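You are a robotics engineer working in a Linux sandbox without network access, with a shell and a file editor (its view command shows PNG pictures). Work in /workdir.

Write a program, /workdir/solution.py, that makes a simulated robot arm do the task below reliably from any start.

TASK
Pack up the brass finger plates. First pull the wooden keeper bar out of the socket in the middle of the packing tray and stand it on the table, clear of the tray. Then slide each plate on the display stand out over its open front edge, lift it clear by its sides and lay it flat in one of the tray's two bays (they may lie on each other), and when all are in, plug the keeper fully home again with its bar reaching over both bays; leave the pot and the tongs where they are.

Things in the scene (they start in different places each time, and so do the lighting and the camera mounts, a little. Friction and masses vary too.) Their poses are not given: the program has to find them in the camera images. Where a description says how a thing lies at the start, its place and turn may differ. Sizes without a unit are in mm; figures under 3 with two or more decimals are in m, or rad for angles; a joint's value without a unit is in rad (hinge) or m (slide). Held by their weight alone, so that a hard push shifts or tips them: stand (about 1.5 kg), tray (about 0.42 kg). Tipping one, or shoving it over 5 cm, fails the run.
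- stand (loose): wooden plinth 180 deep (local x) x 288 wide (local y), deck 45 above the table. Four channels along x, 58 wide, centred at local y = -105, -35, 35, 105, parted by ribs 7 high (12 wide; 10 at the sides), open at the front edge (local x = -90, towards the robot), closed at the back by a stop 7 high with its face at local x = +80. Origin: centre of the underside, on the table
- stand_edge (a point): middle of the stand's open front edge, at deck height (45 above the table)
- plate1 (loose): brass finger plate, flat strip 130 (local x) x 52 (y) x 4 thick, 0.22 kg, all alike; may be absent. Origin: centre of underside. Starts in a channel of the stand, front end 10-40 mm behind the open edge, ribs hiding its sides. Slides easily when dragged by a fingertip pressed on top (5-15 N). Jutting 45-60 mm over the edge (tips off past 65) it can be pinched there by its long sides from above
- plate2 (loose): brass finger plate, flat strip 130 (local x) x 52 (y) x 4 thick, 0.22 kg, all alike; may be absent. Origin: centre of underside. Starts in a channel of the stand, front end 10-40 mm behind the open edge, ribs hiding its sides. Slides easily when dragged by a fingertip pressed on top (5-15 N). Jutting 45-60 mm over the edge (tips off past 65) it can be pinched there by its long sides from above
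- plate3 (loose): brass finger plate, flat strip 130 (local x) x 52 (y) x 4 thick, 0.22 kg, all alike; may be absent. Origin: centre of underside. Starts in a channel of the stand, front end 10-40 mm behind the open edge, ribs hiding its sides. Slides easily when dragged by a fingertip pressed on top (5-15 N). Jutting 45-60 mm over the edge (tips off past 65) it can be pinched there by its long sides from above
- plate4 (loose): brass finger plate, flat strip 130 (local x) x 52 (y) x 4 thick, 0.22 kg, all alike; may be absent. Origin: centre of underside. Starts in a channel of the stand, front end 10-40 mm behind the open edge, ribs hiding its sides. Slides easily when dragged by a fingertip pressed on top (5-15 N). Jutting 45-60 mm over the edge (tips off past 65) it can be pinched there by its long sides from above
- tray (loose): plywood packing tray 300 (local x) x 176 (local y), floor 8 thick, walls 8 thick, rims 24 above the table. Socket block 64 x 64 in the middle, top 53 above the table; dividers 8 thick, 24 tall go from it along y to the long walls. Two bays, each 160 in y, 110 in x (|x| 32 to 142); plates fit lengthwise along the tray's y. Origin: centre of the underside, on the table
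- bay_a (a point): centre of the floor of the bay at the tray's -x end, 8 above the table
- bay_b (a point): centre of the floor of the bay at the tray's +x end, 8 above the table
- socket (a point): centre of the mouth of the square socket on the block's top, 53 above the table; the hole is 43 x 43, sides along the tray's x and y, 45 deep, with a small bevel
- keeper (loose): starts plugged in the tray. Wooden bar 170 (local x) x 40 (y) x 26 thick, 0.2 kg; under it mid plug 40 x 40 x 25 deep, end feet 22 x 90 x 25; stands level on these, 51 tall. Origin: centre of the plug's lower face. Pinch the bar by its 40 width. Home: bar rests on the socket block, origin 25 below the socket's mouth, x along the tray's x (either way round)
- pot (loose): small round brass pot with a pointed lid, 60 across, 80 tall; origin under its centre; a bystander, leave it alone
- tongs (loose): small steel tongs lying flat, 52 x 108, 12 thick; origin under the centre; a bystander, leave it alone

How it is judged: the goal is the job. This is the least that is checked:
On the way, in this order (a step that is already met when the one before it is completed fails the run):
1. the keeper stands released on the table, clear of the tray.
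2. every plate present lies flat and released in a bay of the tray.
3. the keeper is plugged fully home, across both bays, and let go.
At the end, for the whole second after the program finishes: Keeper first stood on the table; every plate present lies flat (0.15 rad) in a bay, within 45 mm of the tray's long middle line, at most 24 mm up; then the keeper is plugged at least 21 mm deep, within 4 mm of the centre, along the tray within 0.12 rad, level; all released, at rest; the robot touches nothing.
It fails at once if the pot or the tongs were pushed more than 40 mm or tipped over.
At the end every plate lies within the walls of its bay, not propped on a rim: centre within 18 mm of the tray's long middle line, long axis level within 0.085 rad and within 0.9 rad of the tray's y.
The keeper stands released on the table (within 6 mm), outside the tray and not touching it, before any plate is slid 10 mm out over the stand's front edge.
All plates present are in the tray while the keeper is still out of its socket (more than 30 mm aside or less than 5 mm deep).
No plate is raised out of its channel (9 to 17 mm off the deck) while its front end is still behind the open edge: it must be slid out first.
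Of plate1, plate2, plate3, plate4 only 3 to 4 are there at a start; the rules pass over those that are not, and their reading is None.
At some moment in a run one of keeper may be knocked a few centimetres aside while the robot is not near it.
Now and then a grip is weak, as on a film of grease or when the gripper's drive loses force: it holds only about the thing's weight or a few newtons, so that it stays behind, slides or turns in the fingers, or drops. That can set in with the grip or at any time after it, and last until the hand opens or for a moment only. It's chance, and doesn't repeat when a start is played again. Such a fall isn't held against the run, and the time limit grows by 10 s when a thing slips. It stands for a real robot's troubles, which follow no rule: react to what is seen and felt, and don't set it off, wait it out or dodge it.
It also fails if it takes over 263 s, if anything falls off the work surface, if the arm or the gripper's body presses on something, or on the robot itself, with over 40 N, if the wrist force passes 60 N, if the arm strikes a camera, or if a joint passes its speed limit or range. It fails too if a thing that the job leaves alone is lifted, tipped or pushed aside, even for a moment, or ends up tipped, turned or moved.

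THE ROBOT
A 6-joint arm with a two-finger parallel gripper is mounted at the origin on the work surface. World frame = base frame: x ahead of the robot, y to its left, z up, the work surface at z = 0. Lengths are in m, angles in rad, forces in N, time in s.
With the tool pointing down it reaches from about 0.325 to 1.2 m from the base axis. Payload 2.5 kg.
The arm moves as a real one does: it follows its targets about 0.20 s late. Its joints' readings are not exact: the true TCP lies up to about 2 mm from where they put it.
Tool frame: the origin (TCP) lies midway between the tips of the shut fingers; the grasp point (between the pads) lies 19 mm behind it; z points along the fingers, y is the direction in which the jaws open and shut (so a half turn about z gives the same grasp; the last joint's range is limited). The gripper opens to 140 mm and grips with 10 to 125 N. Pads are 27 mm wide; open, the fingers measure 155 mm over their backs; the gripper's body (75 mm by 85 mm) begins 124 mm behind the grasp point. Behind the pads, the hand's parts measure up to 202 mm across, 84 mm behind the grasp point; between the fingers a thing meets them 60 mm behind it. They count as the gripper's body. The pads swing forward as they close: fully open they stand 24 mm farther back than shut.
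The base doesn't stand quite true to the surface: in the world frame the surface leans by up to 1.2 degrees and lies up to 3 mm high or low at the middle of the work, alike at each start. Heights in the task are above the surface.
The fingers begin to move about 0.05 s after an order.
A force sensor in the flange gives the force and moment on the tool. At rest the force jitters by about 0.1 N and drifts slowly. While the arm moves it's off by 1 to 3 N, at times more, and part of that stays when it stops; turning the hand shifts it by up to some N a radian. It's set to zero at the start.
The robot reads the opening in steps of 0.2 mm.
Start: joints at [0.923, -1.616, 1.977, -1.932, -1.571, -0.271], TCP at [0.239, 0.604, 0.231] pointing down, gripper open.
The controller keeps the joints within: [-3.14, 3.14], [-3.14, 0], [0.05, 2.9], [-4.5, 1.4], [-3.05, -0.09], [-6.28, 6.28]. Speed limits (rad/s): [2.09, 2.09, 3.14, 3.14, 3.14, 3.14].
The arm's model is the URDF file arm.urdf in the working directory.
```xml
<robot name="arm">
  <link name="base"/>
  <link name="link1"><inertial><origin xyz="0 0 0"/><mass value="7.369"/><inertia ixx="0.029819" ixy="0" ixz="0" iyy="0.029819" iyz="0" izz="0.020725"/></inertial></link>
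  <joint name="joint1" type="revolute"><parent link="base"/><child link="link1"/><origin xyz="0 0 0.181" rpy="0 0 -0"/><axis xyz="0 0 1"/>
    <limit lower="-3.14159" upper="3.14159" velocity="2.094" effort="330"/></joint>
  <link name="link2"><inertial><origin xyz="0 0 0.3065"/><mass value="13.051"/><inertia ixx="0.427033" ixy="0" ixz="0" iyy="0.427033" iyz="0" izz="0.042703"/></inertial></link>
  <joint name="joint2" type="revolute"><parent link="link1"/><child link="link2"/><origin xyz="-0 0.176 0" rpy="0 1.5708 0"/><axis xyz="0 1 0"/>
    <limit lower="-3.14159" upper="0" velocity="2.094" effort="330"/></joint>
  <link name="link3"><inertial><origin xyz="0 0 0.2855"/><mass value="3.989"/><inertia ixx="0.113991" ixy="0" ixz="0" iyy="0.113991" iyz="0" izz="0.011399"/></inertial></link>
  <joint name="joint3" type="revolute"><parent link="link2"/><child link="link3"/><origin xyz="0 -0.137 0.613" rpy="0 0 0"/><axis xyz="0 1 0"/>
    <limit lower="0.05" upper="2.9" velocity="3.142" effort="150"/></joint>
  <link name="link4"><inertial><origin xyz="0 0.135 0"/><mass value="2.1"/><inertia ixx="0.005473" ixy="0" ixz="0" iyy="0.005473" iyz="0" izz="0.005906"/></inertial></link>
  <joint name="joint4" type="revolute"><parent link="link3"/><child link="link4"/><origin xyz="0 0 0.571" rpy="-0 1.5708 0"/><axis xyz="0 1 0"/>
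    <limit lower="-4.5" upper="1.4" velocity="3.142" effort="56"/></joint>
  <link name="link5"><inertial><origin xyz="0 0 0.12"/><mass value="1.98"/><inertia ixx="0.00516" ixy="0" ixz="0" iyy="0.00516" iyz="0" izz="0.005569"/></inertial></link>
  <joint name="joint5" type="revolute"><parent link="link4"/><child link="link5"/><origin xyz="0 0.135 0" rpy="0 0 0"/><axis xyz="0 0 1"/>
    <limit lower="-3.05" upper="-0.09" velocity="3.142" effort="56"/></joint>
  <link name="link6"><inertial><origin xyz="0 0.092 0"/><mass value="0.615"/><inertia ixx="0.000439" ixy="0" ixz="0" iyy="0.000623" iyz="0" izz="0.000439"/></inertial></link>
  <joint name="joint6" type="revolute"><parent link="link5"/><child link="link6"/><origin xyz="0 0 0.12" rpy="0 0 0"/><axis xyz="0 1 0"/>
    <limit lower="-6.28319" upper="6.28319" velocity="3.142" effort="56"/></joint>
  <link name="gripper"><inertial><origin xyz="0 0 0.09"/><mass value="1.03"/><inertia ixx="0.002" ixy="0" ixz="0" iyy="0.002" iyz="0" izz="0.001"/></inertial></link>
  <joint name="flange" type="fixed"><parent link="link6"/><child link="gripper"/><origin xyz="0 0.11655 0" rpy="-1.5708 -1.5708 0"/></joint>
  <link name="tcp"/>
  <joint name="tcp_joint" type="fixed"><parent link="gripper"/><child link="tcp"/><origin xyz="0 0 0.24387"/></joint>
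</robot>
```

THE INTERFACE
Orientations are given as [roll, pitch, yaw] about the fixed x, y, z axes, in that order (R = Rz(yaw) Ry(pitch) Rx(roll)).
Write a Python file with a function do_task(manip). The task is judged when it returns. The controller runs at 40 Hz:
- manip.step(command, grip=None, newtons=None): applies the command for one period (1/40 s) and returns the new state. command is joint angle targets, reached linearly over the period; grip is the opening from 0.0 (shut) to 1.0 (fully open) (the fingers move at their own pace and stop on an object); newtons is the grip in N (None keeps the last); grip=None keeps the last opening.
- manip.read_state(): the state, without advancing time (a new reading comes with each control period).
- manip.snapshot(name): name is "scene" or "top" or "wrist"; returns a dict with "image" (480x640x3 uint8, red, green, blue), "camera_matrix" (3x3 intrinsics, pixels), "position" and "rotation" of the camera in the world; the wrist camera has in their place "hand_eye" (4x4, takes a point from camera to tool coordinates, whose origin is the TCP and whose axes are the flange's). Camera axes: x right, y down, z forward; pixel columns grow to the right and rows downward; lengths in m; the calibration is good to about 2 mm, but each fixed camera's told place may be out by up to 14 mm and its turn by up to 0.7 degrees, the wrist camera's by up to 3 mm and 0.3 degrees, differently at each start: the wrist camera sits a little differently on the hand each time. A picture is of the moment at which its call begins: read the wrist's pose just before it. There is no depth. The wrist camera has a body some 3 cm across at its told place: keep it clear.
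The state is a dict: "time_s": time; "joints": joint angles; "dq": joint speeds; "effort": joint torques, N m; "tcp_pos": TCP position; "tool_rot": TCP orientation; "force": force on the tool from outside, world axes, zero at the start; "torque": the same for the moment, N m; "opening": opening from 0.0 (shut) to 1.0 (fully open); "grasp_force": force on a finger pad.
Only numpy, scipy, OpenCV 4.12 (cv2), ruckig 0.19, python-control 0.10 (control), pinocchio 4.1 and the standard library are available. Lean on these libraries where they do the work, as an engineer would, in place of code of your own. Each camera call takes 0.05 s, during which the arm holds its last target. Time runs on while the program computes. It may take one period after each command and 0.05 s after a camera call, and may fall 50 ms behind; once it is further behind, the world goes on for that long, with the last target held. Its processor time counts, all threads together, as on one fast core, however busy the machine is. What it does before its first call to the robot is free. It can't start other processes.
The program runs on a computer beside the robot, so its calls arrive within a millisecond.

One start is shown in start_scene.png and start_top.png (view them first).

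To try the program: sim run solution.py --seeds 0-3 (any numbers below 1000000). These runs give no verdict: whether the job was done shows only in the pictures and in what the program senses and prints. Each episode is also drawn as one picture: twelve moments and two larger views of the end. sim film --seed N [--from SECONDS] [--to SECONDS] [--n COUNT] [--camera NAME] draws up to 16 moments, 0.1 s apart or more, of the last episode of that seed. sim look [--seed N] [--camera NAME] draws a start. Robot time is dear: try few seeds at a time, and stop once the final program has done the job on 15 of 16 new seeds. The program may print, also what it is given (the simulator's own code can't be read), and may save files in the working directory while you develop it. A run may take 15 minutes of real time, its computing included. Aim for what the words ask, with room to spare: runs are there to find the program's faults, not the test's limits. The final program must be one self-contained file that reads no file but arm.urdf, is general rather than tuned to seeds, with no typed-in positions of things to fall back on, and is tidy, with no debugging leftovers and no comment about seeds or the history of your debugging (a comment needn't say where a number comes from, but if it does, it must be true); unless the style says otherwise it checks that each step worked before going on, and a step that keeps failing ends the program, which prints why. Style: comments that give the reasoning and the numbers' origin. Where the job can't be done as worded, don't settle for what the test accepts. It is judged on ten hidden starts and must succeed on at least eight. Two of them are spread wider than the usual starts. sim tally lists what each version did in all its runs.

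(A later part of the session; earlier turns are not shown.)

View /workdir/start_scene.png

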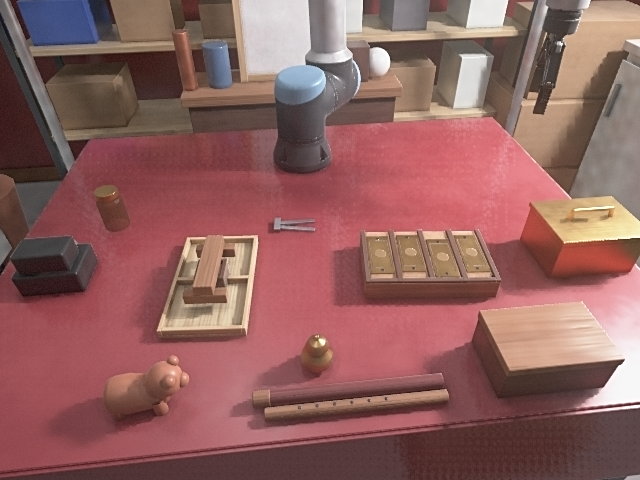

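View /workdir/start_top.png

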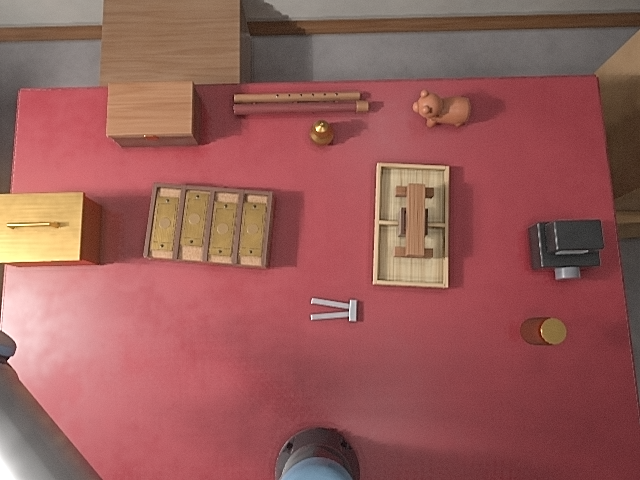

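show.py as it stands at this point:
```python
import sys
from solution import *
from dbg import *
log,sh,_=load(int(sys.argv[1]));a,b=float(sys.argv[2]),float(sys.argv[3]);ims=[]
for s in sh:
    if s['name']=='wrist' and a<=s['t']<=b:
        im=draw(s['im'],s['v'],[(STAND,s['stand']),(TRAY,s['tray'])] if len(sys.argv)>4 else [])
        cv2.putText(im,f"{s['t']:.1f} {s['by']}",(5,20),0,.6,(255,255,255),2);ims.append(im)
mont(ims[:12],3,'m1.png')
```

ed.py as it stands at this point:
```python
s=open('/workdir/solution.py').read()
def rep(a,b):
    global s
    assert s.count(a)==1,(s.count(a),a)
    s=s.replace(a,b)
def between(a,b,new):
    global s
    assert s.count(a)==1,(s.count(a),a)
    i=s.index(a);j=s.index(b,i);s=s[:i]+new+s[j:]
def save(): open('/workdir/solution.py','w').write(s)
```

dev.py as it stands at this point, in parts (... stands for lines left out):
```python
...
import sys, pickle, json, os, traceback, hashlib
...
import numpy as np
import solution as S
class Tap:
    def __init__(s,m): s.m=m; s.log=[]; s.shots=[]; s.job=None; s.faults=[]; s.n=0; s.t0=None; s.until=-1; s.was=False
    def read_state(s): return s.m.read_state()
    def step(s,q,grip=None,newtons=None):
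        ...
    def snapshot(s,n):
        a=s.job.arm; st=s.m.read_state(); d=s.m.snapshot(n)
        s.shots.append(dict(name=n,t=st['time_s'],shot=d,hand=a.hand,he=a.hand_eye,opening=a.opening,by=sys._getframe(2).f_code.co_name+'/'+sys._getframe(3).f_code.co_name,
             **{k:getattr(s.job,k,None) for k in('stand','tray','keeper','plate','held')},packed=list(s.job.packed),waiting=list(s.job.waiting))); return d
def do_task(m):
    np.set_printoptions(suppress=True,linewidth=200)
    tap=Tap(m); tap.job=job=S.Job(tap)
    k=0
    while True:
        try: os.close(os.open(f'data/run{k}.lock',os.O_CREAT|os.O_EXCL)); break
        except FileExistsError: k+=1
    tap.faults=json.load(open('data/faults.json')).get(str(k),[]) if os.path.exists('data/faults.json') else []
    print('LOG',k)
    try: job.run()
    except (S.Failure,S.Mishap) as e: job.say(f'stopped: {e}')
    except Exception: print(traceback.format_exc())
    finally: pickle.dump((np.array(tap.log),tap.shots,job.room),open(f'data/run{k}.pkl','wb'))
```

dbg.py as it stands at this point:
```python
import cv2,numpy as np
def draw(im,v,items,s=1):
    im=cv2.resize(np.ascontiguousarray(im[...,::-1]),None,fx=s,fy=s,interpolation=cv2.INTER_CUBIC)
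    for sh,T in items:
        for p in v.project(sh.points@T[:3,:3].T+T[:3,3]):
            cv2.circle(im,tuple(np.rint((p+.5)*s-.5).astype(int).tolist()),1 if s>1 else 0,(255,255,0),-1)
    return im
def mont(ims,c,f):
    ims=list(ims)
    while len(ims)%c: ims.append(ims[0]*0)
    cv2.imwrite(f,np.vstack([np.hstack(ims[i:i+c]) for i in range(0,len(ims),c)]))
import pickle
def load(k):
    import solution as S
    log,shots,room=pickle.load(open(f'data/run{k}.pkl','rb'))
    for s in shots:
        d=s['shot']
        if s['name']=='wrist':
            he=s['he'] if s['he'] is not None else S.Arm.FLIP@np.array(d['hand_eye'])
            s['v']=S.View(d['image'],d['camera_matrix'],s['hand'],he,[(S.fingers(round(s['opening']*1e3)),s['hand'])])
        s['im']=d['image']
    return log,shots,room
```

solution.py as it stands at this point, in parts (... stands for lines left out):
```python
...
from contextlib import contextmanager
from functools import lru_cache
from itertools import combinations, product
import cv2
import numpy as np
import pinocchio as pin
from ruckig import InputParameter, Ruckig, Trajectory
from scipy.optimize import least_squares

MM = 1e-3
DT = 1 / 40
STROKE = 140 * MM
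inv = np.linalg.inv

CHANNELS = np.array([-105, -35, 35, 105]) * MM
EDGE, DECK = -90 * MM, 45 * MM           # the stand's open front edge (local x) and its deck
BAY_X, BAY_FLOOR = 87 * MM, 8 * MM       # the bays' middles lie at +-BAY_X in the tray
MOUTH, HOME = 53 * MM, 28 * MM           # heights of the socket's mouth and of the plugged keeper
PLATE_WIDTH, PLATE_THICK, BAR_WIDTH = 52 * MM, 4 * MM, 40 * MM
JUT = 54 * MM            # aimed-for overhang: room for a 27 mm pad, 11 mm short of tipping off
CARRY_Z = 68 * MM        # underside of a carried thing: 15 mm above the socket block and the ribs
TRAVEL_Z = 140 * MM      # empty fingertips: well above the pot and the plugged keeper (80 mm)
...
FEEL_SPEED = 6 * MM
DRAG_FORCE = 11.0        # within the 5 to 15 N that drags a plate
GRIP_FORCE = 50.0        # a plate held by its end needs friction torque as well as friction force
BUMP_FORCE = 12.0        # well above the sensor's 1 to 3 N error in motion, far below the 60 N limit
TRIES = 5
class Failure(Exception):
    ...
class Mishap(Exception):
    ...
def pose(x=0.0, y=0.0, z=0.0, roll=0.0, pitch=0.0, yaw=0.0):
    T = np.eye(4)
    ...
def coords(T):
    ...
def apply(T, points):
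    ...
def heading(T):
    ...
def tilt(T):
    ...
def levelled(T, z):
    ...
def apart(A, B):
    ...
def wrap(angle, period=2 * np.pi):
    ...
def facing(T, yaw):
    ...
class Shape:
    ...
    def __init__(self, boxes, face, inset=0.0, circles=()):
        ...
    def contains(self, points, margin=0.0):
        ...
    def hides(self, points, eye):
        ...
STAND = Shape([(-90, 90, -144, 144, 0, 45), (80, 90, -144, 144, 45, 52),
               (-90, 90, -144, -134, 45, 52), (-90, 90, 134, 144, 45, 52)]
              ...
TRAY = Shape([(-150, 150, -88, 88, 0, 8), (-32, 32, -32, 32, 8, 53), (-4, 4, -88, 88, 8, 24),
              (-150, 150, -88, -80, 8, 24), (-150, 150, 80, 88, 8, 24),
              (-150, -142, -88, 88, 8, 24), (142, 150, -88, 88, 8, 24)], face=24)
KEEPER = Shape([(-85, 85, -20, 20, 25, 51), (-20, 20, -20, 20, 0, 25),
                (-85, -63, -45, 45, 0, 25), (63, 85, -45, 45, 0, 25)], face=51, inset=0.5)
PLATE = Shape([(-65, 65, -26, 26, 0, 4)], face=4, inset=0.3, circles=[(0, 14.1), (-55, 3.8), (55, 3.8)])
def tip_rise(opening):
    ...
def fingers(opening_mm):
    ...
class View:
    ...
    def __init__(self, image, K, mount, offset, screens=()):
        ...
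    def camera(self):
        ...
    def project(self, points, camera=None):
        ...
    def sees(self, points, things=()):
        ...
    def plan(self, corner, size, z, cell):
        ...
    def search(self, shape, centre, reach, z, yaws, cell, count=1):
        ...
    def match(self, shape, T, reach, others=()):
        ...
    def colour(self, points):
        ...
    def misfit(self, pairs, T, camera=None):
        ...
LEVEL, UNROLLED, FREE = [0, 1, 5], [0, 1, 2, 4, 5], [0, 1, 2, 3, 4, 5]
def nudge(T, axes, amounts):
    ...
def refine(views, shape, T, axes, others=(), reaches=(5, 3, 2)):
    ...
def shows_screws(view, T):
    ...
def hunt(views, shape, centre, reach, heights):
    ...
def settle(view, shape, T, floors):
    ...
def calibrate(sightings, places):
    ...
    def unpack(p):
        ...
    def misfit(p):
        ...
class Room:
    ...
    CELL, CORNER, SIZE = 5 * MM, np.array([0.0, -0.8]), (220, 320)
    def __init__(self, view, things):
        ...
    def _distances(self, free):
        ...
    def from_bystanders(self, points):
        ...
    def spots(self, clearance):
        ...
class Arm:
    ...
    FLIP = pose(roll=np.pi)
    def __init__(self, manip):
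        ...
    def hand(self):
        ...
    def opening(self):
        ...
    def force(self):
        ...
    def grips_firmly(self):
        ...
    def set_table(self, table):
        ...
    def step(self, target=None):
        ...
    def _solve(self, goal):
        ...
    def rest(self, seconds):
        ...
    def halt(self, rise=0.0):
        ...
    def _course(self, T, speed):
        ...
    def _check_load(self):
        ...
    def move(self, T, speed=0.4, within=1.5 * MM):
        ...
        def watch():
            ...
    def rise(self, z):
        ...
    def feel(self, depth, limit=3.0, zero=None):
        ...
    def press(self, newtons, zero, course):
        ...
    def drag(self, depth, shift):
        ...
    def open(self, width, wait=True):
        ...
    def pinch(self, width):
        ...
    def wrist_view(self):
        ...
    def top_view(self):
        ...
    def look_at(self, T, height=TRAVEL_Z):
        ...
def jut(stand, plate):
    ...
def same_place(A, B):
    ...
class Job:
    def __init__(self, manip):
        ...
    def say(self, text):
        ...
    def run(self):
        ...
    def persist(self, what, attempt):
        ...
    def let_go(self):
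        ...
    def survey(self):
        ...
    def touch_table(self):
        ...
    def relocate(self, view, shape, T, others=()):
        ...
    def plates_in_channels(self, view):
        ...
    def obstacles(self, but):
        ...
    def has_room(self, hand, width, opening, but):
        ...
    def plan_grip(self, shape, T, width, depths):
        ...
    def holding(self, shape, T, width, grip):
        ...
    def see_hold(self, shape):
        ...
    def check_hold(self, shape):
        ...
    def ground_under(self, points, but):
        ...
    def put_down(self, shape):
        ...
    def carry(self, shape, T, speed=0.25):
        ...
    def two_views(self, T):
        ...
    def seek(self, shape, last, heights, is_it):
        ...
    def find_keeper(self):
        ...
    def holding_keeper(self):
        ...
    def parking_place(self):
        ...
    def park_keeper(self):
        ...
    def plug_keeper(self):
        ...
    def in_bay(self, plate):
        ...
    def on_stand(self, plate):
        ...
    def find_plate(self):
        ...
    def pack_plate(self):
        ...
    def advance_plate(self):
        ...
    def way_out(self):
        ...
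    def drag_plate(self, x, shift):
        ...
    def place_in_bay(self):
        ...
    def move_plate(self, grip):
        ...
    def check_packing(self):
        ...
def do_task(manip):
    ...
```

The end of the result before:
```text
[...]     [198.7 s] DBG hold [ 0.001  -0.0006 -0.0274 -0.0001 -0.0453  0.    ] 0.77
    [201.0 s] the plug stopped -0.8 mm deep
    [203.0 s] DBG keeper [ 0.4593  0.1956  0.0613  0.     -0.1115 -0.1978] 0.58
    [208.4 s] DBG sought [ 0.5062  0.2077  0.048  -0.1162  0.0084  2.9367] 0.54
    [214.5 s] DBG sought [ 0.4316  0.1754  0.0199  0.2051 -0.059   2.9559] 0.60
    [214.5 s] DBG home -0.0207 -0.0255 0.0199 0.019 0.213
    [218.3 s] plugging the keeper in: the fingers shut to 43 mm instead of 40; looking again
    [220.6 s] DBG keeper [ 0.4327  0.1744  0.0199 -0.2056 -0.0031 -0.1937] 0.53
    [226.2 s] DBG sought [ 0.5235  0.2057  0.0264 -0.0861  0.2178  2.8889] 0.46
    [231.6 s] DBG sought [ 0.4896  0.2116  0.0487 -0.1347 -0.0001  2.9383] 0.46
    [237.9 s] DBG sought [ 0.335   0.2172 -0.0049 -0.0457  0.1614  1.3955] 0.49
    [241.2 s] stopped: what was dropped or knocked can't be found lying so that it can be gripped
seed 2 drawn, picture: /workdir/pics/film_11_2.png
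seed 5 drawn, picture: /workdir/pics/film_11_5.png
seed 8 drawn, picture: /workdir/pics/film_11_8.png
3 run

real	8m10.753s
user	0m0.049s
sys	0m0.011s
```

```bash
cd /workdir; python3 - <<'E'
s=open('dev.py').read()
s=s.replace("s.shots.append(dict(name=n,t=st['time_s'],shot=d,","s.shots.append(dict(name=n,t=st['time_s'],shot=dict(d),")
s=s.replace("    finally: pickle.dump(","    finally:\n        import cv2\n        for x in tap.shots: x['shot']['image']=cv2.imencode('.jpg',x['shot']['image'],[cv2.IMWRITE_JPEG_QUALITY,98,cv2.IMWRITE_JPEG_SAMPLING_FACTOR,cv2.IMWRITE_JPEG_SAMPLING_FACTOR_444])[1]\n        pickle.dump(")
open('dev.py','w').write(s)
s=open('dbg.py').read()
s=s.replace("        d=s['shot']\n","        d=s['shot']\n        if d['image'].ndim<3: d['image']=cv2.imdecode(d['image'],1)\n")
open('dbg.py','w').write(s)
E
ls -la data; python3 show.py 5 135 156;  sim film --seed 8 --from 185 --to 240 --n 12 --camera wrist
```

View /workdir/m1.png

View /workdir/pics/film_11_8.png

```text
total 376128
drwxr-xr-x 2 agent agent     4096 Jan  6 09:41 .
drwxr-xr-x 5 agent agent     4096 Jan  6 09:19 ..
-rw-r--r-- 1 agent agent      115 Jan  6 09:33 faults.json
-rw-r--r-- 1 agent agent  3687822 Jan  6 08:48 p0.pkl
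-rw-r--r-- 1 agent agent 16274228 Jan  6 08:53 p1.pkl
-rwxr-xr-x 1 agent agent        0 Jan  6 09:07 run0.lock
-rw-r--r-- 1 agent agent  6509043 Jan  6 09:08 run0.pkl
-rwxr-xr-x 1 agent agent        0 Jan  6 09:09 run1.lock
-rw-r--r-- 1 agent agent 52288801 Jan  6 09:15 run1.pkl
-rwxr-xr-x 1 agent agent        0 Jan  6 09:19 run2.lock
-rw-r--r-- 1 agent agent 30319565 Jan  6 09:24 run2.pkl
-rwxr-xr-x 1 agent agent        0 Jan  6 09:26 run3.lock
-rw-r--r-- 1 agent agent 38538360 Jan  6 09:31 run3.pkl
-rwxr-xr-x 1 agent agent        0 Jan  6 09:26 run4.lock
-rw-r--r-- 1 agent agent 42317487 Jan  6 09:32 run4.pkl
-rwxr-xr-x 1 agent agent        0 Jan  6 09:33 run5.lock
-rw-r--r-- 1 agent agent 60963179 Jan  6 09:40 run5.pkl
-rwxr-xr-x 1 agent agent        0 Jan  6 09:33 run6.lock
-rw-r--r-- 1 agent agent 67108864 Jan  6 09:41 run6.pkl
-rwxr-xr-x 1 agent agent        0 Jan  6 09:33 run7.lock
-rw-r--r-- 1 agent agent 67108864 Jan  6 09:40 run7.pkl
picture: /workdir/pics/part_1_8.png
```

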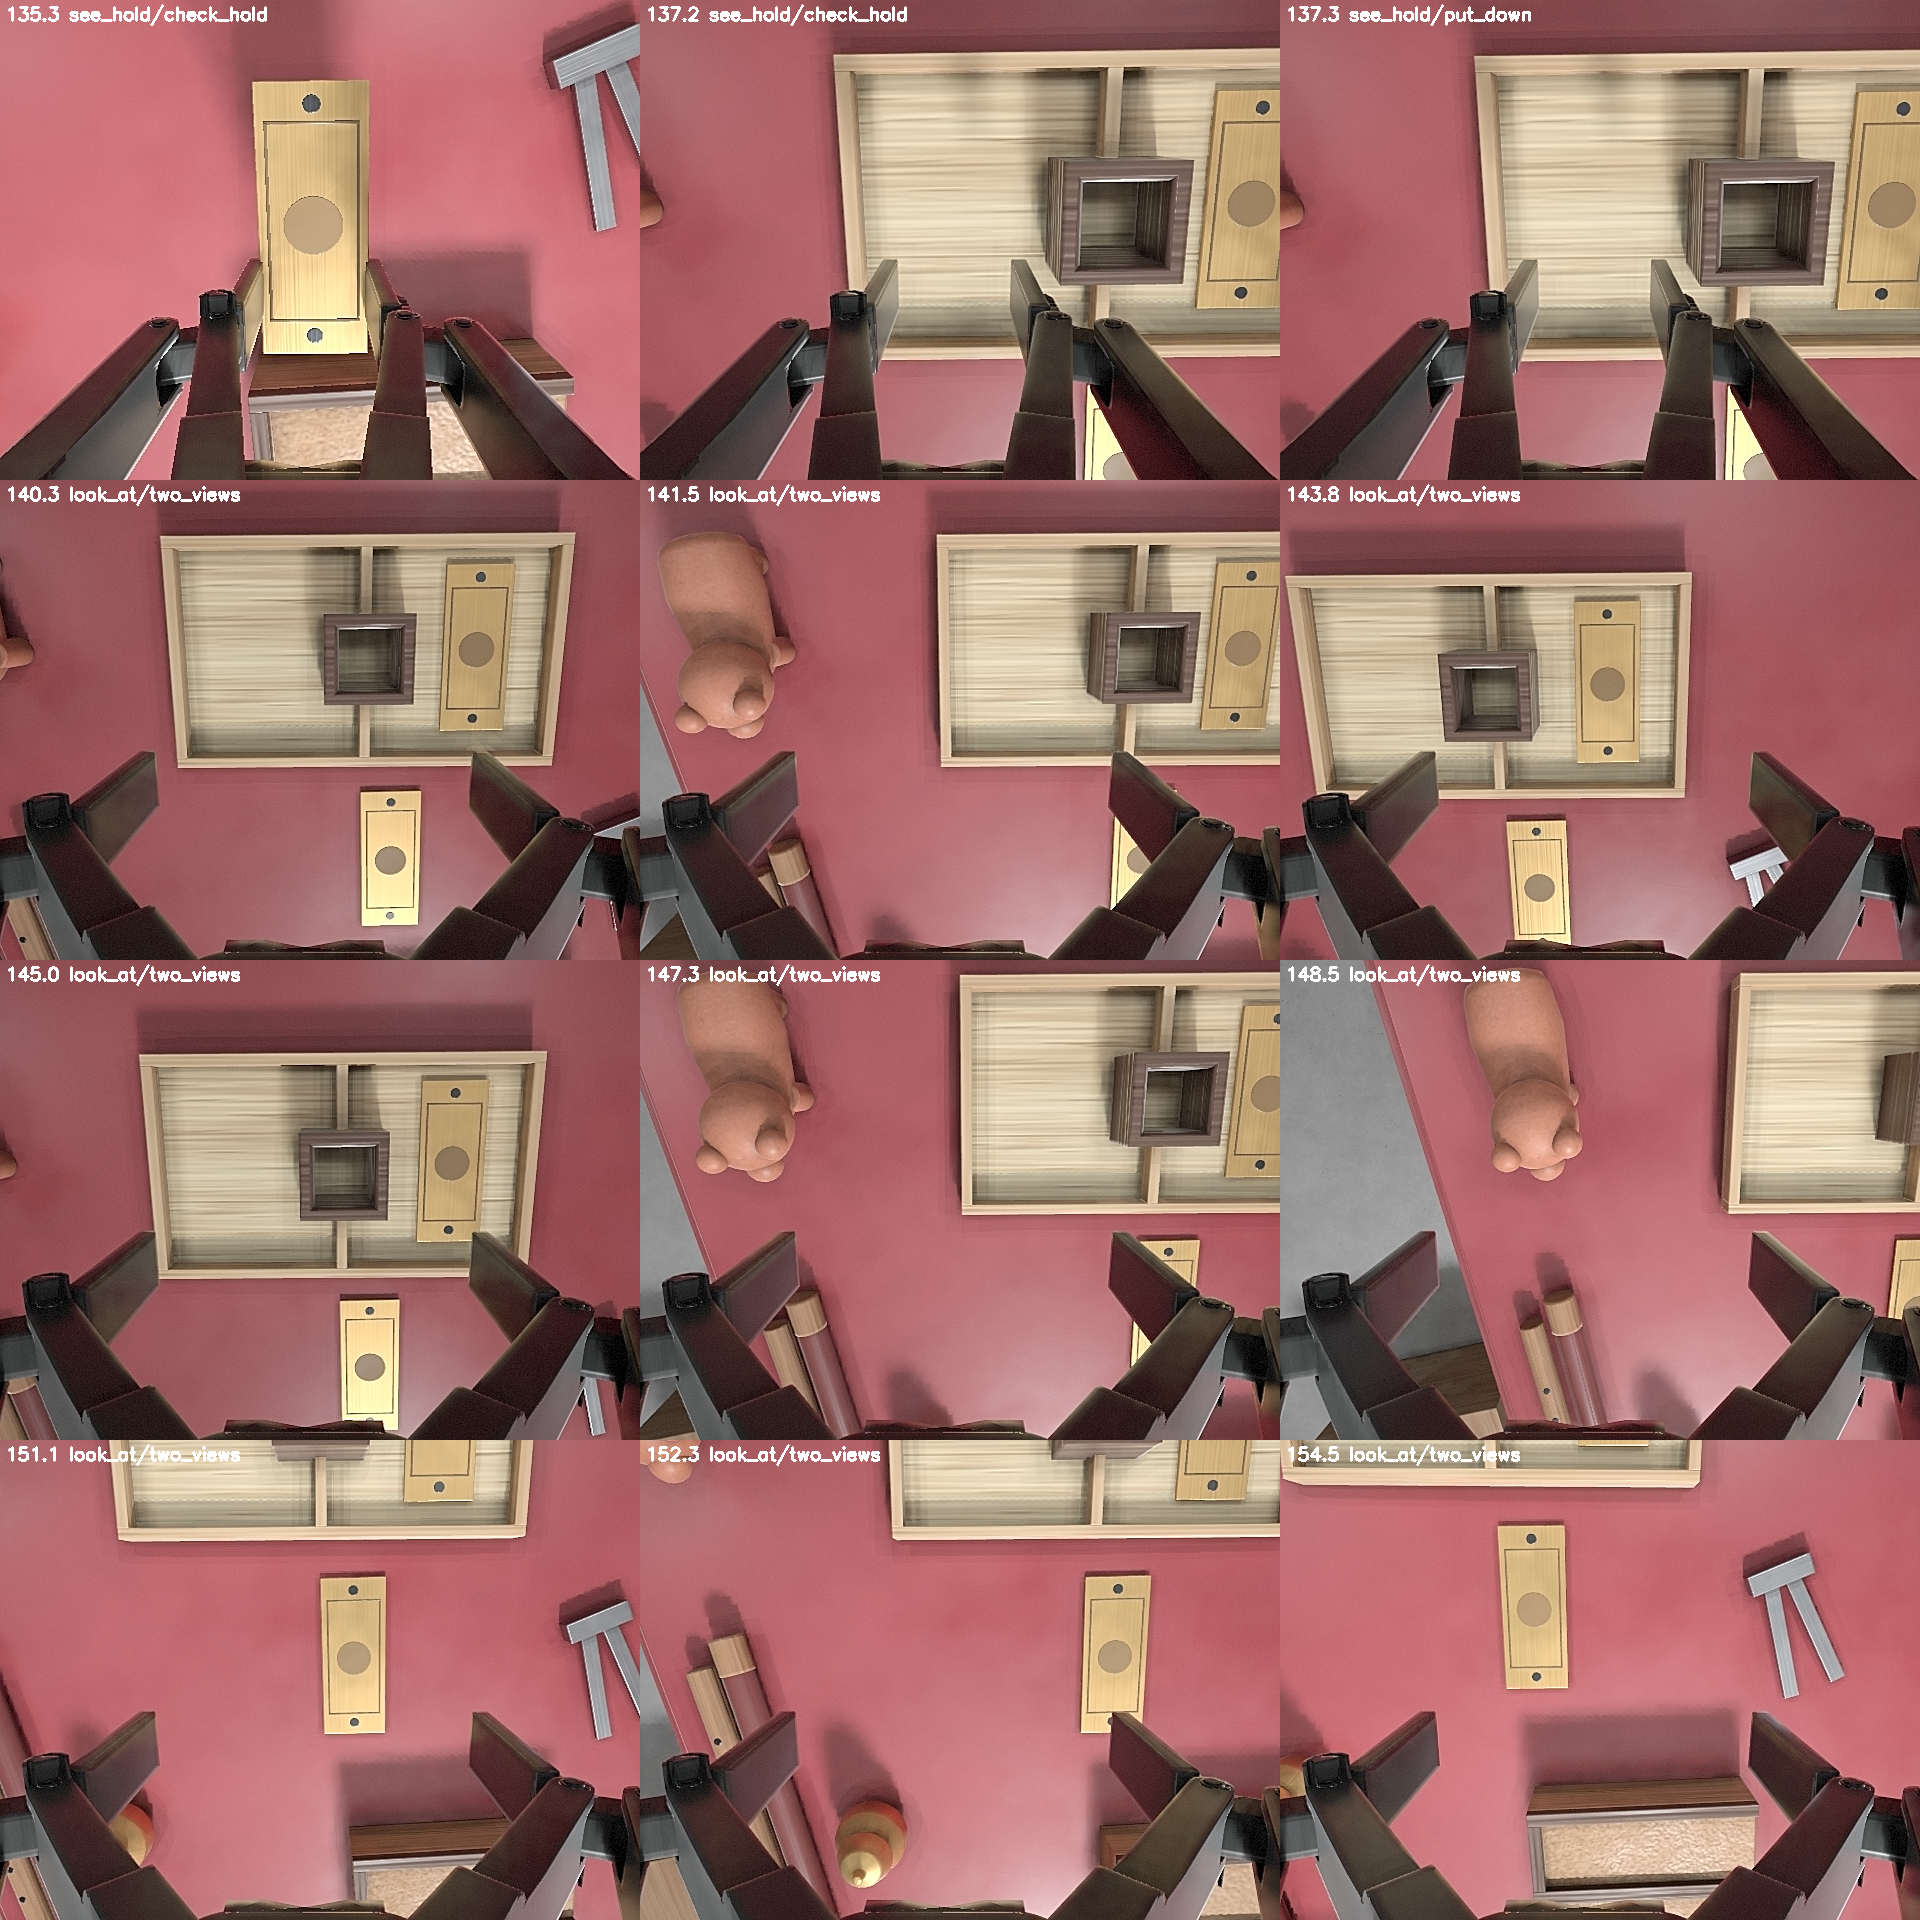

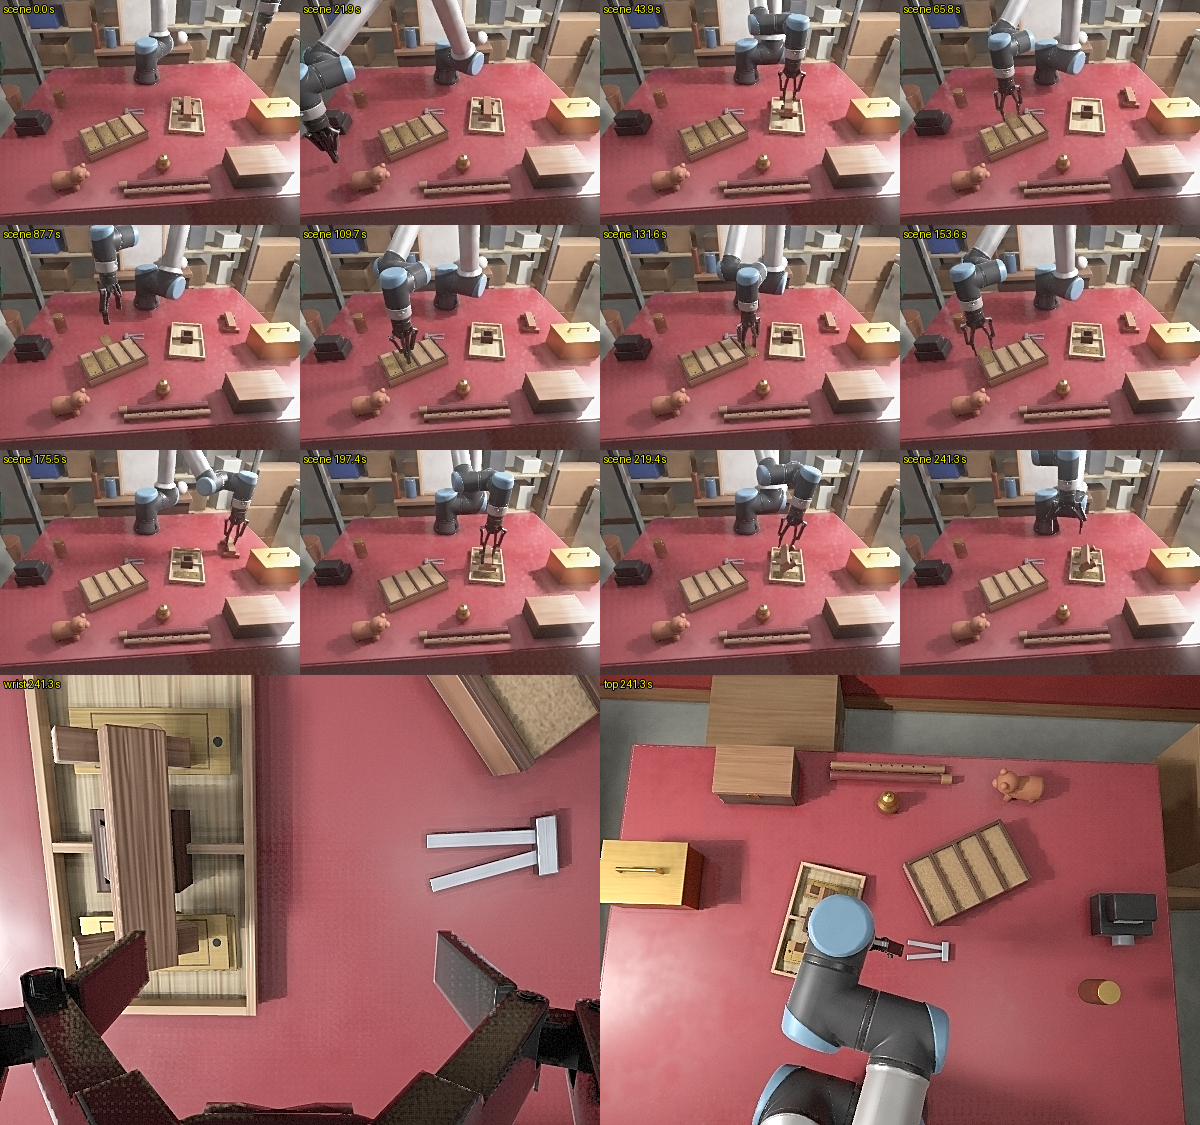

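```bash
cd /workdir; cat > salvage.py <<'E'
import pickle,numpy as np,solution
for k in (6,7):
    u=pickle._Unpickler(open(f'data/run{k}.pkl','rb'))
    try: u.load(); continue
    except Exception as e: pass
    ds=[o for o in u.memo.values() if isinstance(o,dict) and 'by' in o and 'waiting' in o]
    log=[o for o in u.memo.values() if isinstance(o,np.ndarray) and o.ndim==2 and o.shape[1]==18][0]
    print(k,len(ds),ds[-1]['t']); pickle.dump((log,ds,None),open(f'data/run{k}.pkl','wb'))
E
python3 salvage.py; grep -n "" solution.py | sed -n 95,290p
```

```text
6 71 214.4583
7 71 210.8083
95:
96:
97:def facing(T, yaw):
98:    """Of a symmetric thing's two equal poses, the one that heads nearer to yaw."""
99:    return T if np.cos(heading(T) - yaw) >= 0 else T @ pose(yaw=np.pi)
100:
101:
102:class Shape:
103:    """A thing made of boxes, with the edges of their top faces sampled for the cameras."""
104:
105:    def __init__(self, boxes, face, inset=0.0, circles=()):
106:        """boxes: (x0, x1, y0, y1, z0, z1) in mm. face: height of the most telling edges.
107:        inset: how far inside the boxes rounded edges appear. circles: (x, radius) of round marks on that face."""
108:        boxes = np.array(boxes, float) * MM
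109:        self.lo, self.hi, self.face = boxes[:, 0::2], boxes[:, 1::2], face * MM
110:        points, normals = [], []
111:        for x0, x1, y0, y1, _, z in boxes:
112:            corners = np.array([[x0, y0, z], [x1, y0, z], [x1, y1, z], [x0, y1, z]])
113:            for a, b in zip(corners, np.roll(corners, -1, axis=0)):
114:                length = np.linalg.norm(b - a)
115:                count = max(1, int(length / (3 * MM)))
116:                points += [a + (b - a) * (i + 0.5) / count for i in range(count)]
117:                normals += [np.cross((b - a) / length, [0, 0, 1])] * count
118:        points, normals = np.array(points), np.array(normals)
119:        # Where two boxes abut or one covers the other, there is no edge to be seen.
120:        real = ~(self.contains(points + 0.5 * MM * (normals - [0, 0, 1]))
121:                 | self.contains(points - 0.5 * MM * (normals - [0, 0, 1])))
122:        self.points, self.normals = (points - inset * MM * normals)[real], normals[real]
123:        for x, radius in circles:
124:            angles = np.linspace(0, 2 * np.pi, int(4 * radius), endpoint=False)
125:            ring = np.c_[np.cos(angles), np.sin(angles), 0 * angles]
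126:            self.points = np.r_[self.points, (ring * radius + [x, 0, face]) * MM]
127:            self.normals = np.r_[self.normals, ring]
128:        self.radius = np.linalg.norm(self.points[:, :2], axis=1).max()
129:
130:    def contains(self, points, margin=0.0):
131:        p = np.asarray(points)[:, None]
132:        return ((p > self.lo - margin) & (p < self.hi + margin)).all(axis=2).any(axis=1)
133:
134:    def hides(self, points, eye):
135:        """Which of the points a box screens from the eye (slab test, in the thing's frame)."""
136:        ray = eye - points
137:        ray = ray / np.linalg.norm(ray, axis=1, keepdims=True) + 1e-9
138:        a = (self.lo - points[:, None]) / ray[:, None]
139:        b = (self.hi - points[:, None]) / ray[:, None]
140:        enter, leave = np.minimum(a, b).max(axis=2), np.maximum(a, b).min(axis=2)
141:        return (leave > np.maximum(enter, 0.5 * MM)).any(axis=1)
142:
143:
144:# The insets, and the plate's centre disc and two screws, were measured in wrist pictures.
145:STAND = Shape([(-90, 90, -144, 144, 0, 45), (80, 90, -144, 144, 45, 52),
146:               (-90, 90, -144, -134, 45, 52), (-90, 90, 134, 144, 45, 52)]
147:              + [(-90, 90, y - 6, y + 6, 45, 52) for y in (-70, 0, 70)], face=52)
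148:TRAY = Shape([(-150, 150, -88, 88, 0, 8), (-32, 32, -32, 32, 8, 53), (-4, 4, -88, 88, 8, 24),
149:              (-150, 150, -88, -80, 8, 24), (-150, 150, 80, 88, 8, 24),
150:              (-150, -142, -88, 88, 8, 24), (142, 150, -88, 88, 8, 24)], face=24)
151:KEEPER = Shape([(-85, 85, -20, 20, 25, 51), (-20, 20, -20, 20, 0, 25),
152:                (-85, -63, -45, 45, 0, 25), (63, 85, -45, 45, 0, 25)], face=51, inset=0.5)
153:PLATE = Shape([(-65, 65, -26, 26, 0, 4)], face=4, inset=0.3, circles=[(0, 14.1), (-55, 3.8), (55, 3.8)])
154:
155:
156:def tip_rise(opening):
157:    """How far the fingertips stand back from the TCP: an arc that gives 24 mm when fully open."""
158:    link, shut = 100 * MM, -0.049
159:    return link * (np.sqrt(1 - shut ** 2) - np.sqrt(1 - (shut + opening / 2 / link) ** 2))
160:
161:
162:@lru_cache(maxsize=None)
163:def fingers(opening_mm):
164:    """The fingers' rough bulk in the hand's frame: each one's pad, its back and its linkage."""
165:    y, z = opening_mm / 2, tip_rise(opening_mm * MM) / MM
166:    boxes = [(-14, 14, y, y + 7.5, z, z + 65), (-14, 14, y, y + 16, z + 36, z + 65),
167:             (-19, 19, max(y - 12, 0), y + 31, z + 58, z + 90), (-19, 19, y / 3, y + 31, z + 90, 145)]
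168:    return Shape(boxes + [(x0, x1, -y1, -y0, z0, z1) for x0, x1, y0, y1, z0, z1 in boxes], face=0)
169:
170:
171:# ---------------------------------------------------------------- vision
172:
173:class View:
174:    """One picture. Its camera stands at mount @ offset (hand and hand-eye, for the wrist)."""
175:
176:    def __init__(self, image, K, mount, offset, screens=()):
177:        self.K, self.mount, self.offset, self.screens = np.array(K), mount, offset, screens
178:        self.smooth = cv2.GaussianBlur(cv2.cvtColor(image, cv2.COLOR_RGB2Lab).astype(np.float32), (0, 0), 0.8)
179:
180:    @property
181:    def camera(self):
182:        return self.mount @ self.offset
183:
184:    def project(self, points, camera=None):
185:        p = apply(inv(self.camera if camera is None else camera), points) @ self.K.T
186:        return p[:, :2] / p[:, 2:]
187:
188:    def sees(self, points, things=()):
189:        """Which points are in the picture and not behind the fingers or the (shape, pose) things."""
190:        at = self.project(points)
191:        seen = ((at > 6) & (at < np.array(self.smooth.shape[1::-1]) - 7)).all(axis=1)
192:        for shape, T in [*self.screens, *things]:
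193:            seen &= ~shape.hides(apply(inv(T), points), apply(inv(T), self.camera[:3, 3]))
194:        return seen
195:
196:    def plan(self, corner, size, z, cell):
197:        """The picture laid on the level plane z: pixel (row j, column i) is corner + cell * (i, j)."""
198:        grid = np.array([[cell, 0, corner[0]], [0, cell, corner[1]], [0, 0, z], [0, 0, 1]])
199:        H = self.K @ inv(self.camera)[:3] @ grid
200:        return cv2.warpPerspective(self.smooth, H, size, borderMode=cv2.BORDER_REPLICATE,
201:                                   flags=cv2.INTER_LINEAR | cv2.WARP_INVERSE_MAP)
202:
203:    def search(self, shape, centre, reach, z, yaws, cell, count=1):
204:        """Level poses at height z, within reach of centre, whose outline best fits the picture."""
205:        half = int(shape.radius / cell) + 2
206:        n = 2 * (int(reach / cell) + half) + 1
207:        corner = np.asarray(centre[:2]) - cell * (n // 2)
208:        plan = self.plan(corner, (n, n), z + shape.face, cell)
209:        gx, gy = (cv2.Sobel(plan, cv2.CV_32F, *d, scale=1 / 8) for d in ((1, 0), (0, 1)))
210:        # Edge directions as doubled angles, so it doesn't matter which side is brighter; the
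211:        # strength saturates at about 4 grey levels a cell, so glints can't outvote faint edges.
212:        energy = (gx * gx + gy * gy).sum(axis=2) + 4.0 ** 2
213:        field = np.dstack([(gx * gx - gy * gy).sum(axis=2) / energy, 2 * (gx * gy).sum(axis=2) / energy])
214:        field = cv2.GaussianBlur(field, (0, 0), 0.7)
215:        on_face = np.isclose(shape.points[:, 2], shape.face)
216:        found = []
217:        for yaw in yaws:
218:            turn = pose(yaw=yaw)
219:            i, j, _ = np.rint(apply(turn, shape.points[on_face]) / cell + half).astype(int).T
220:            nx, ny, _ = apply(turn, shape.normals[on_face]).T
221:            template = np.zeros((2 * half + 1, 2 * half + 1, 2), np.float32)
222:            np.add.at(template, (j, i), np.c_[nx * nx - ny * ny, 2 * nx * ny] / len(i))
223:            score = cv2.matchTemplate(field, template, cv2.TM_CCORR)
224:            for _ in range(count):
225:                _, best, _, at = cv2.minMaxLoc(score)
226:                found.append((best, *(corner + cell * (np.array(at) + half)), yaw))
227:                cv2.circle(score, at, int(15 * MM / cell), -1.0, -1)
228:        distinct = []
229:        for _, x, y, yaw in sorted(found, reverse=True):
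230:            if all(np.hypot(x - u, y - v) > 15 * MM or abs(wrap(yaw - w, np.pi)) > 0.3 for u, v, w in distinct):
231:                distinct.append((x, y, yaw))
232:        return [pose(x, y, z, yaw=yaw) for x, y, yaw in distinct[:count]]
233:
234:    def match(self, shape, T, reach, others=()):
235:        """Pair the shape's visible edge points with edges within reach pixels across them.
236:
237:        Returns the points, their normals in the picture, the pixels found, and the share
238:        of the visible points that have an edge within a pixel."""
239:        world = apply(T, shape.points)
240:        at = self.project(world)
241:        along = self.project(world + MM * np.cross(shape.normals, [0, 0, 1]) @ T[:3, :3].T) - at
242:        normal = along[:, ::-1] * [1, -1] / np.linalg.norm(along, axis=1, keepdims=True)
243:        seen = self.sees(world, [(shape, T), *others])
244:        if seen.sum() < 20:
245:            return np.zeros((0, 3)), np.zeros((0, 2)), np.zeros((0, 2)), 0.0
246:        at, normal = at[seen], normal[seen]
247:        steps = np.arange(-reach - 1, reach + 1.01, 0.5)
248:        grid = (at[:, None] + steps[:, None] * normal[:, None]).astype(np.float32)
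249:        tangent = (normal[:, None, ::-1] * [1, -1]).astype(np.float32)
250:        profile = sum(cv2.remap(self.smooth, grid + k * tangent, None, cv2.INTER_CUBIC) for k in (-1, 0, 1)) / 3
251:        slope = np.linalg.norm(profile[:, 2:] - profile[:, :-2], axis=2)
252:        left, mid, right = slope[:, :-2], slope[:, 1:-1], slope[:, 2:]
253:        steps = steps[2:-2]
254:        # A peak of 3 grey levels a pixel is above the noise; near peaks beat far ones.
255:        merit = np.where((mid > left) & (mid >= right) & (mid > 3), mid, 0) * np.exp(-(steps / reach) ** 2 * 1.5)
256:        pick = np.arange(len(at)), merit.argmax(axis=1)
257:        good = merit[pick] > 0
258:        bend = np.minimum(left[pick] - 2 * mid[pick] + right[pick], -1e-6)
259:        shift = steps[pick[1]] + 0.25 * (left[pick] - right[pick]) / bend
260:        return (shape.points[seen][good], normal[good], (at + shift[:, None] * normal)[good],
261:                np.mean(good & (np.abs(shift) < 1.0)))
262:
263:    def colour(self, points):
264:        """Median L, a, b of the picture at the points (a and b are 0 for grey)."""
265:        at = self.project(points).astype(np.float32)
266:        return np.median(cv2.remap(self.smooth, at[None], None, cv2.INTER_LINEAR)[0], axis=0) - [0, 128, 128]
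267:
268:    def misfit(self, pairs, T, camera=None):
269:        points, normal, pixels, _ = pairs
270:        return ((self.project(apply(T, points), camera) - pixels) * normal).sum(axis=1)
271:
272:
273:# Which of x, y, z, roll, pitch, yaw a fit may change. One picture can't tell a narrow thing's roll.
274:LEVEL, UNROLLED, FREE = [0, 1, 5], [0, 1, 2, 4, 5], [0, 1, 2, 3, 4, 5]
275:
276:
277:def nudge(T, axes, amounts):
278:    step = np.zeros(6)
279:    step[axes] = amounts
280:    return T @ pose(*step)
281:
282:
283:def refine(views, shape, T, axes, others=(), reaches=(5, 3, 2)):
284:    """Fit the pose along the given axes to the edges in the views; returns it and its support."""
285:    for reach in reaches:
286:        pairs = [view.match(shape, T, reach, others) for view in views]
287:        if sum(len(p[0]) for p in pairs) < 20:
288:            return T, 0.0
289:        fit = least_squares(
290:            lambda d: np.concatenate([v.misfit(p, nudge(T, axes, d)) for v, p in zip(views, pairs)]),
```

```bash
cd /workdir; python3 - <<'E'
from ed import *
between("class Shape:","    def contains(self",'''class Shape:
    """A thing made of boxes, with the edges of their top faces sampled for the cameras."""

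    def __init__(self, boxes, face, rounding=None, circles=()):
        """All in mm. boxes: (x0, x1, y0, y1, z0, z1). face: the height of the most telling edges.
        rounding: the edges' radius, for a thing whose top and sides look alike, so that only its
        silhouette can be trusted. circles: (x, radius) of round marks on the face."""
        boxes = np.array(boxes, float) * MM
        self.lo, self.hi, self.face, self.rounding = boxes[:, 0::2], boxes[:, 1::2], face * MM, rounding
        samples = []        # point, outward normal, height of the side below it
        for x0, x1, y0, y1, z0, z in boxes:
            corners = np.array([[x0, y0, z], [x1, y0, z], [x1, y1, z], [x0, y1, z]])
            for a, b in zip(corners, np.roll(corners, -1, axis=0)):
                length = np.linalg.norm(b - a)
                count, normal = max(1, int(length / (3 * MM))), np.cross((b - a) / length, UP)
                samples += [[*(a + (b - a) * (i + 0.5) / count), *normal, z - z0] for i in range(count)]
        samples = np.array(samples)
        # Where two boxes abut or one covers the other, there is no edge to be seen.
        across = 0.5 * MM * (samples[:, 3:6] - UP)
        samples = list(samples[~(self.contains(samples[:, :3] + across) | self.contains(samples[:, :3] - across))])
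        for x, radius in circles:
            for angle in np.linspace(0, 2 * np.pi, int(4 * radius), endpoint=False):
                normal = np.array([np.cos(angle), np.sin(angle), 0])
                samples.append([*(normal * radius + [x, 0, face]) * MM, *normal, 0.0])
        samples = np.array(samples)
        self.points, self.normals, self.sides = samples[:, :3], samples[:, 3:6], samples[:, 6]
        self.radius = np.linalg.norm(self.points[:, :2], axis=1).max()

    def edges(self, eye):
        """Where the sampled edges appear to an eye (in the thing's frame), and which of them show."""
        if self.rounding is None:
            return self.points, ~self.hides(self.points, eye)
        ray = eye - self.points
        slant = (ray * self.normals).sum(axis=1) / np.maximum(ray[:, 2], MM)
        # A side that faces the eye ends the silhouette at its lower edge.
        points = self.points - np.outer(self.sides * (slant > 0), UP)
        shown = ~self.hides(points, eye)
        inset = self.rounding * MM * (np.abs(slant) + 1 - np.hypot(1, slant)) * (self.sides > 0)
        return points - inset[:, None] * self.normals, shown

''')
rep("inv = np.linalg.inv","UP = np.array([0.0, 0.0, 1.0])\ninv = np.linalg.inv")
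rep("def contains(self, points, margin=0.0):","def contains(self, points):")
rep("(p > self.lo - margin) & (p < self.hi + margin)","(p > self.lo) & (p < self.hi)")
rep("inset=0.5)","rounding=2.5)");rep("inset=0.3,","rounding=1.0,")
rep("# The insets, and","# The roundings, and")
rep("        world = apply(T, shape.points)\n","        points, shown = shape.edges(apply(inv(T), self.camera[:3, 3]))\n        world = apply(T, points)\n")
rep("np.cross(shape.normals, [0, 0, 1])","np.cross(shape.normals, UP)")
rep("seen = self.sees(world, [(shape, T), *others])","seen = shown & self.sees(world, others)")
rep("return (shape.points[seen][good]","return (points[seen][good]")
rep("slope = np.linalg.norm(profile[:, 2:] - profile[:, :-2], axis=2)","slope = np.linalg.norm((profile[:, 2:] - profile[:, :-2]) * LAB_WEIGHTS, axis=2)")
rep("class View:","LAB_WEIGHTS = np.array([1, 1, 1], np.float32)\n\n\nclass View:")
save()
E
cat > bench.py <<'E'
import solution as S
from solution import *
from dbg import *
np.set_printoptions(precision=3,suppress=True,linewidth=170)
R={k:load(k)[1] for k in (3,4,5,6,7)}
K=[];P=[];K2=[]
for k,sh in R.items():
    for i,s in enumerate(sh):
        if s['by']=='look_at/find_keeper' or (s['by']=='look_at/two_views' and ((k==4 and s['t']>168) or (k==6 and 187<s['t']<194))):
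            T=s['keeper']
            if apart(T,s['tray'])<.005 and T[2,3]<.033: T=s['tray']@pose(z=HOME)
            elif abs(T[2,3])<.005 and not(k==3 and 138<s['t']<141): T=levelled(T,0)
            else: continue
            K.append((k,s['t'],s['v'],T))
        if s['by']=='see_hold/check_hold' and abs(s['opening']-.0376)<.001 and s['t']<190 and not(k==6 and 45<s['t']<50): K2.append((k,s['t'],s['v'],s['hand']@pose(z=-.031)))
        if s['by']=='look_at/find_plate':
            g,=s['v'].search(PLATE,s['plate'][:3,3],.02,s['plate'][2,3],[heading(s['plate'])],.001);P.append((k,s['t'],s['v'],g))
def ev(name,sp,C,axes):
    E=[]
    for k,t,v,T in C:
        L,ql=refine([v],sp,T,LEVEL);F,q=refine([v],sp,L,axes,reaches=(8,5,3,2));E.append([*(coords(inv(T if C is K2 else L)@F)[:5]*1000),q,ql])
    E=np.array(E);print(name,len(E),'mean',E.mean(0),'sd',E.std(0)[:5].round(1),'max',abs(E).max(0)[2:5].round(1),'minq',E[:,5:].min(0))
if __name__=='__main__':
  for w in ([1,1,1],[.5,1.5,1.2],[.3,2,1.3]):
    S.LAB_WEIGHTS[:]=w;print(w)
    for r in (None,1,2,3):
        KEEPER.rounding=r;ev(f' K {r}',KEEPER,K,FREE);ev(f' H {r}',KEEPER,K2,UNROLLED)
    for r in (None,0,1):
        PLATE.rounding=r;ev(f' P {r}',PLATE,P,UNROLLED)
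E
python3 bench.py
```

```text
[1, 1, 1]
 K None 24 mean [ -0.151  -0.318  -1.481 -12.184  -3.662   0.825   0.788] sd [ 0.5  0.8  1.7 23.  26.3] max [ 4.4 71.6 63.9] minq [0.717 0.657]
 H None 21 mean [-0.331 -0.116 -2.747  0.002 -2.134  0.888  0.776] sd [ 0.6  0.3  1.5  0.  13.6] max [ 8.1  0.1 31.8] minq [0.7   0.577]
 K 1 24 mean [ -0.035  -0.252  -0.551 -10.711  -8.454   0.827   0.803] sd [ 0.3  0.7  1.4 24.8 19. ] max [ 2.7 65.9 42. ] minq [0.674 0.633]
 H 1 21 mean [-0.223 -0.099 -2.109  0.005 -4.991  0.897  0.854] sd [ 0.6  0.3  1.4  0.  11.6] max [ 7.1  0.1 33.6] minq [0.691 0.7  ]
 K 2 24 mean [  0.09   -0.28    0.328  -9.388 -12.896   0.839   0.809] sd [ 0.2  0.6  1.2 23.2 13.8] max [ 2.9 70.7 37. ] minq [0.665 0.667]
 H 2 21 mean [-0.18  -0.077 -1.34   0.007 -6.182  0.898  0.872] sd [ 0.6  0.3  1.4  0.  11.8] max [ 6.3  0.1 35.6] minq [0.727 0.748]
 K 3 24 mean [  0.256  -0.429   0.959 -11.556 -18.241   0.834   0.795] sd [ 0.3  0.7  1.3 22.8 14.7] max [ 3.6 69.5 54.3] minq [0.671 0.644]
 H 3 21 mean [-0.119 -0.051 -0.657  0.008 -8.256  0.881  0.868] sd [ 0.6  0.4  1.4  0.  10.9] max [ 5.5  0.1 32.7] minq [0.766 0.745]
 P None 47 mean [-0.226  0.034 -0.939  0.021 -4.372  0.957  0.928] sd [ 0.3  0.1  1.8  0.1 21.9] max [ 4.4  0.4 69. ] minq [0.738 0.772]
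 P 0 47 mean [-0.228  0.035 -0.949  0.021 -4.338  0.957  0.928] sd [ 0.3  0.1  1.8  0.1 21.8] max [ 4.4  0.4 65.6] minq [0.738 0.772]
 P 1 47 mean [-0.092  0.019 -0.249  0.006 -4.599  0.956  0.949] sd [ 0.2  0.1  1.6  0.1 23. ] max [ 4.6  0.4 67.8] minq [0.806 0.806]
[0.5, 1.5, 1.2]
 K None 24 mean [ -0.158  -0.381  -1.466 -13.205  -3.491   0.811   0.773] sd [ 0.5  0.8  1.6 23.3 25.1] max [ 4.4 70.8 63.4] minq [0.676 0.665]
 H None 21 mean [-0.241 -0.131 -2.473  0.01  -3.617  0.904  0.764] sd [ 0.6  0.3  0.8  0.  10.6] max [ 3.9  0.1 29.1] minq [0.773 0.582]
 K 1 24 mean [ -0.017  -0.28   -0.439 -11.235  -7.927   0.808   0.8  ] sd [ 0.2  0.7  1.2 23.7 16.9] max [ 2.4 65.9 37.5] minq [0.656 0.646]
 H 1 21 mean [-0.173 -0.13  -1.73   0.014 -5.814  0.905  0.848] sd [0.5 0.2 0.7 0.  9.3] max [ 3.4  0.1 29.3] minq [0.7   0.682]
 K 2 24 mean [  0.081  -0.31    0.3    -9.913 -11.974   0.831   0.811] sd [ 0.2  0.7  1.2 23.2 13.6] max [ 2.9 70.7 37. ] minq [0.643 0.693]
 H 2 21 mean [-0.182 -0.082 -1.217  0.009 -5.257  0.904  0.878] sd [0.5 0.3 1.4 0.  9.2] max [ 6.7  0.1 32.1] minq [0.739 0.7  ]
 K 3 24 mean [  0.239  -0.389   0.938 -10.967 -16.036   0.822   0.792] sd [ 0.2  0.6  1.3 21.2 12.2] max [ 3.6 66.8 41.4] minq [0.656 0.667]
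 H 3 21 mean [-0.119 -0.036 -0.58   0.007 -6.461  0.902  0.882] sd [ 0.6  0.4  1.3  0.  11. ] max [ 5.1  0.1 33. ] minq [0.777 0.718]
 P None 47 mean [-0.216  0.036 -0.863  0.007 -7.063  0.954  0.927] sd [ 0.2  0.1  1.9  0.1 24.1] max [ 5.8  0.4 93.8] minq [0.733 0.718]
 P 0 47 mean [-0.221  0.035 -0.883  0.008 -6.999  0.954  0.927] sd [ 0.2  0.1  1.8  0.1 23.8] max [ 5.2  0.4 89.8] minq [0.733 0.718]
 P 1 47 mean [-0.096  0.023 -0.226  0.004 -4.708  0.951  0.948] sd [ 0.2  0.1  1.7  0.1 23.5] max [ 5.6  0.4 84.9] minq [0.748 0.757]
[0.3, 2, 1.3]
 K None 24 mean [ -0.158  -0.298  -1.397 -10.916  -1.73    0.805   0.77 ] sd [ 0.4  0.7  1.4 19.3 19. ] max [ 4.3 65.  56. ] minq [0.649 0.646]
 H None 21 mean [-0.22  -0.14  -2.264  0.004 -4.068  0.902  0.754] sd [0.5 0.2 0.7 0.  8.6] max [ 3.6  0.  22.5] minq [0.845 0.555]
 K 1 24 mean [ 0.016 -0.277 -0.49  -9.691 -6.002  0.817  0.801] sd [ 0.2  0.7  1.1 22.4 14.2] max [ 2.2 66.7 38. ] minq [0.652 0.628]
 H 1 21 mean [-0.157 -0.137 -1.562  0.004 -5.872  0.901  0.831] sd [0.4 0.2 0.6 0.  7.5] max [ 2.9  0.  23.4] minq [0.802 0.655]
 K 2 24 mean [ 0.091 -0.256  0.366 -7.052 -9.248  0.835  0.81 ] sd [ 0.1  0.6  1.  19.9 10.7] max [ 2.8 64.6 37.4] minq [0.671 0.703]
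 H 2 21 mean [-0.075 -0.121 -0.901  0.003 -8.085  0.908  0.866] sd [0.5 0.2 0.7 0.  7.1] max [ 2.1  0.  25.1] minq [0.802 0.718]
 K 3 24 mean [  0.221  -0.292   1.019  -7.424 -14.622   0.821   0.794] sd [ 0.2  0.5  1.1 18.3 11.3] max [ 3.5 61.6 44.4] minq [0.654 0.676]
 H 3 21 mean [-0.011 -0.109 -0.124  0.004 -9.926  0.909  0.871] sd [0.4 0.2 0.6 0.  6.5] max [ 1.3  0.1 26.4] minq [0.809 0.755]
 P None 47 mean [-0.229  0.049 -0.816  0.015 -5.069  0.934  0.913] sd [ 0.2  0.1  2.   0.1 19.7] max [ 8.2  0.3 57.8] minq [0.66  0.636]
 P 0 47 mean [-0.229  0.049 -0.816  0.016 -5.125  0.935  0.913] sd [ 0.2  0.1  2.   0.1 19.8] max [ 8.   0.3 58.4] minq [0.665 0.636]
 P 1 47 mean [-0.094  0.031 -0.144 -0.001 -2.951  0.934  0.931] sd [ 0.2  0.1  1.7  0.1 23. ] max [  6.8   0.5 100.6] minq [0.68  0.699]
```

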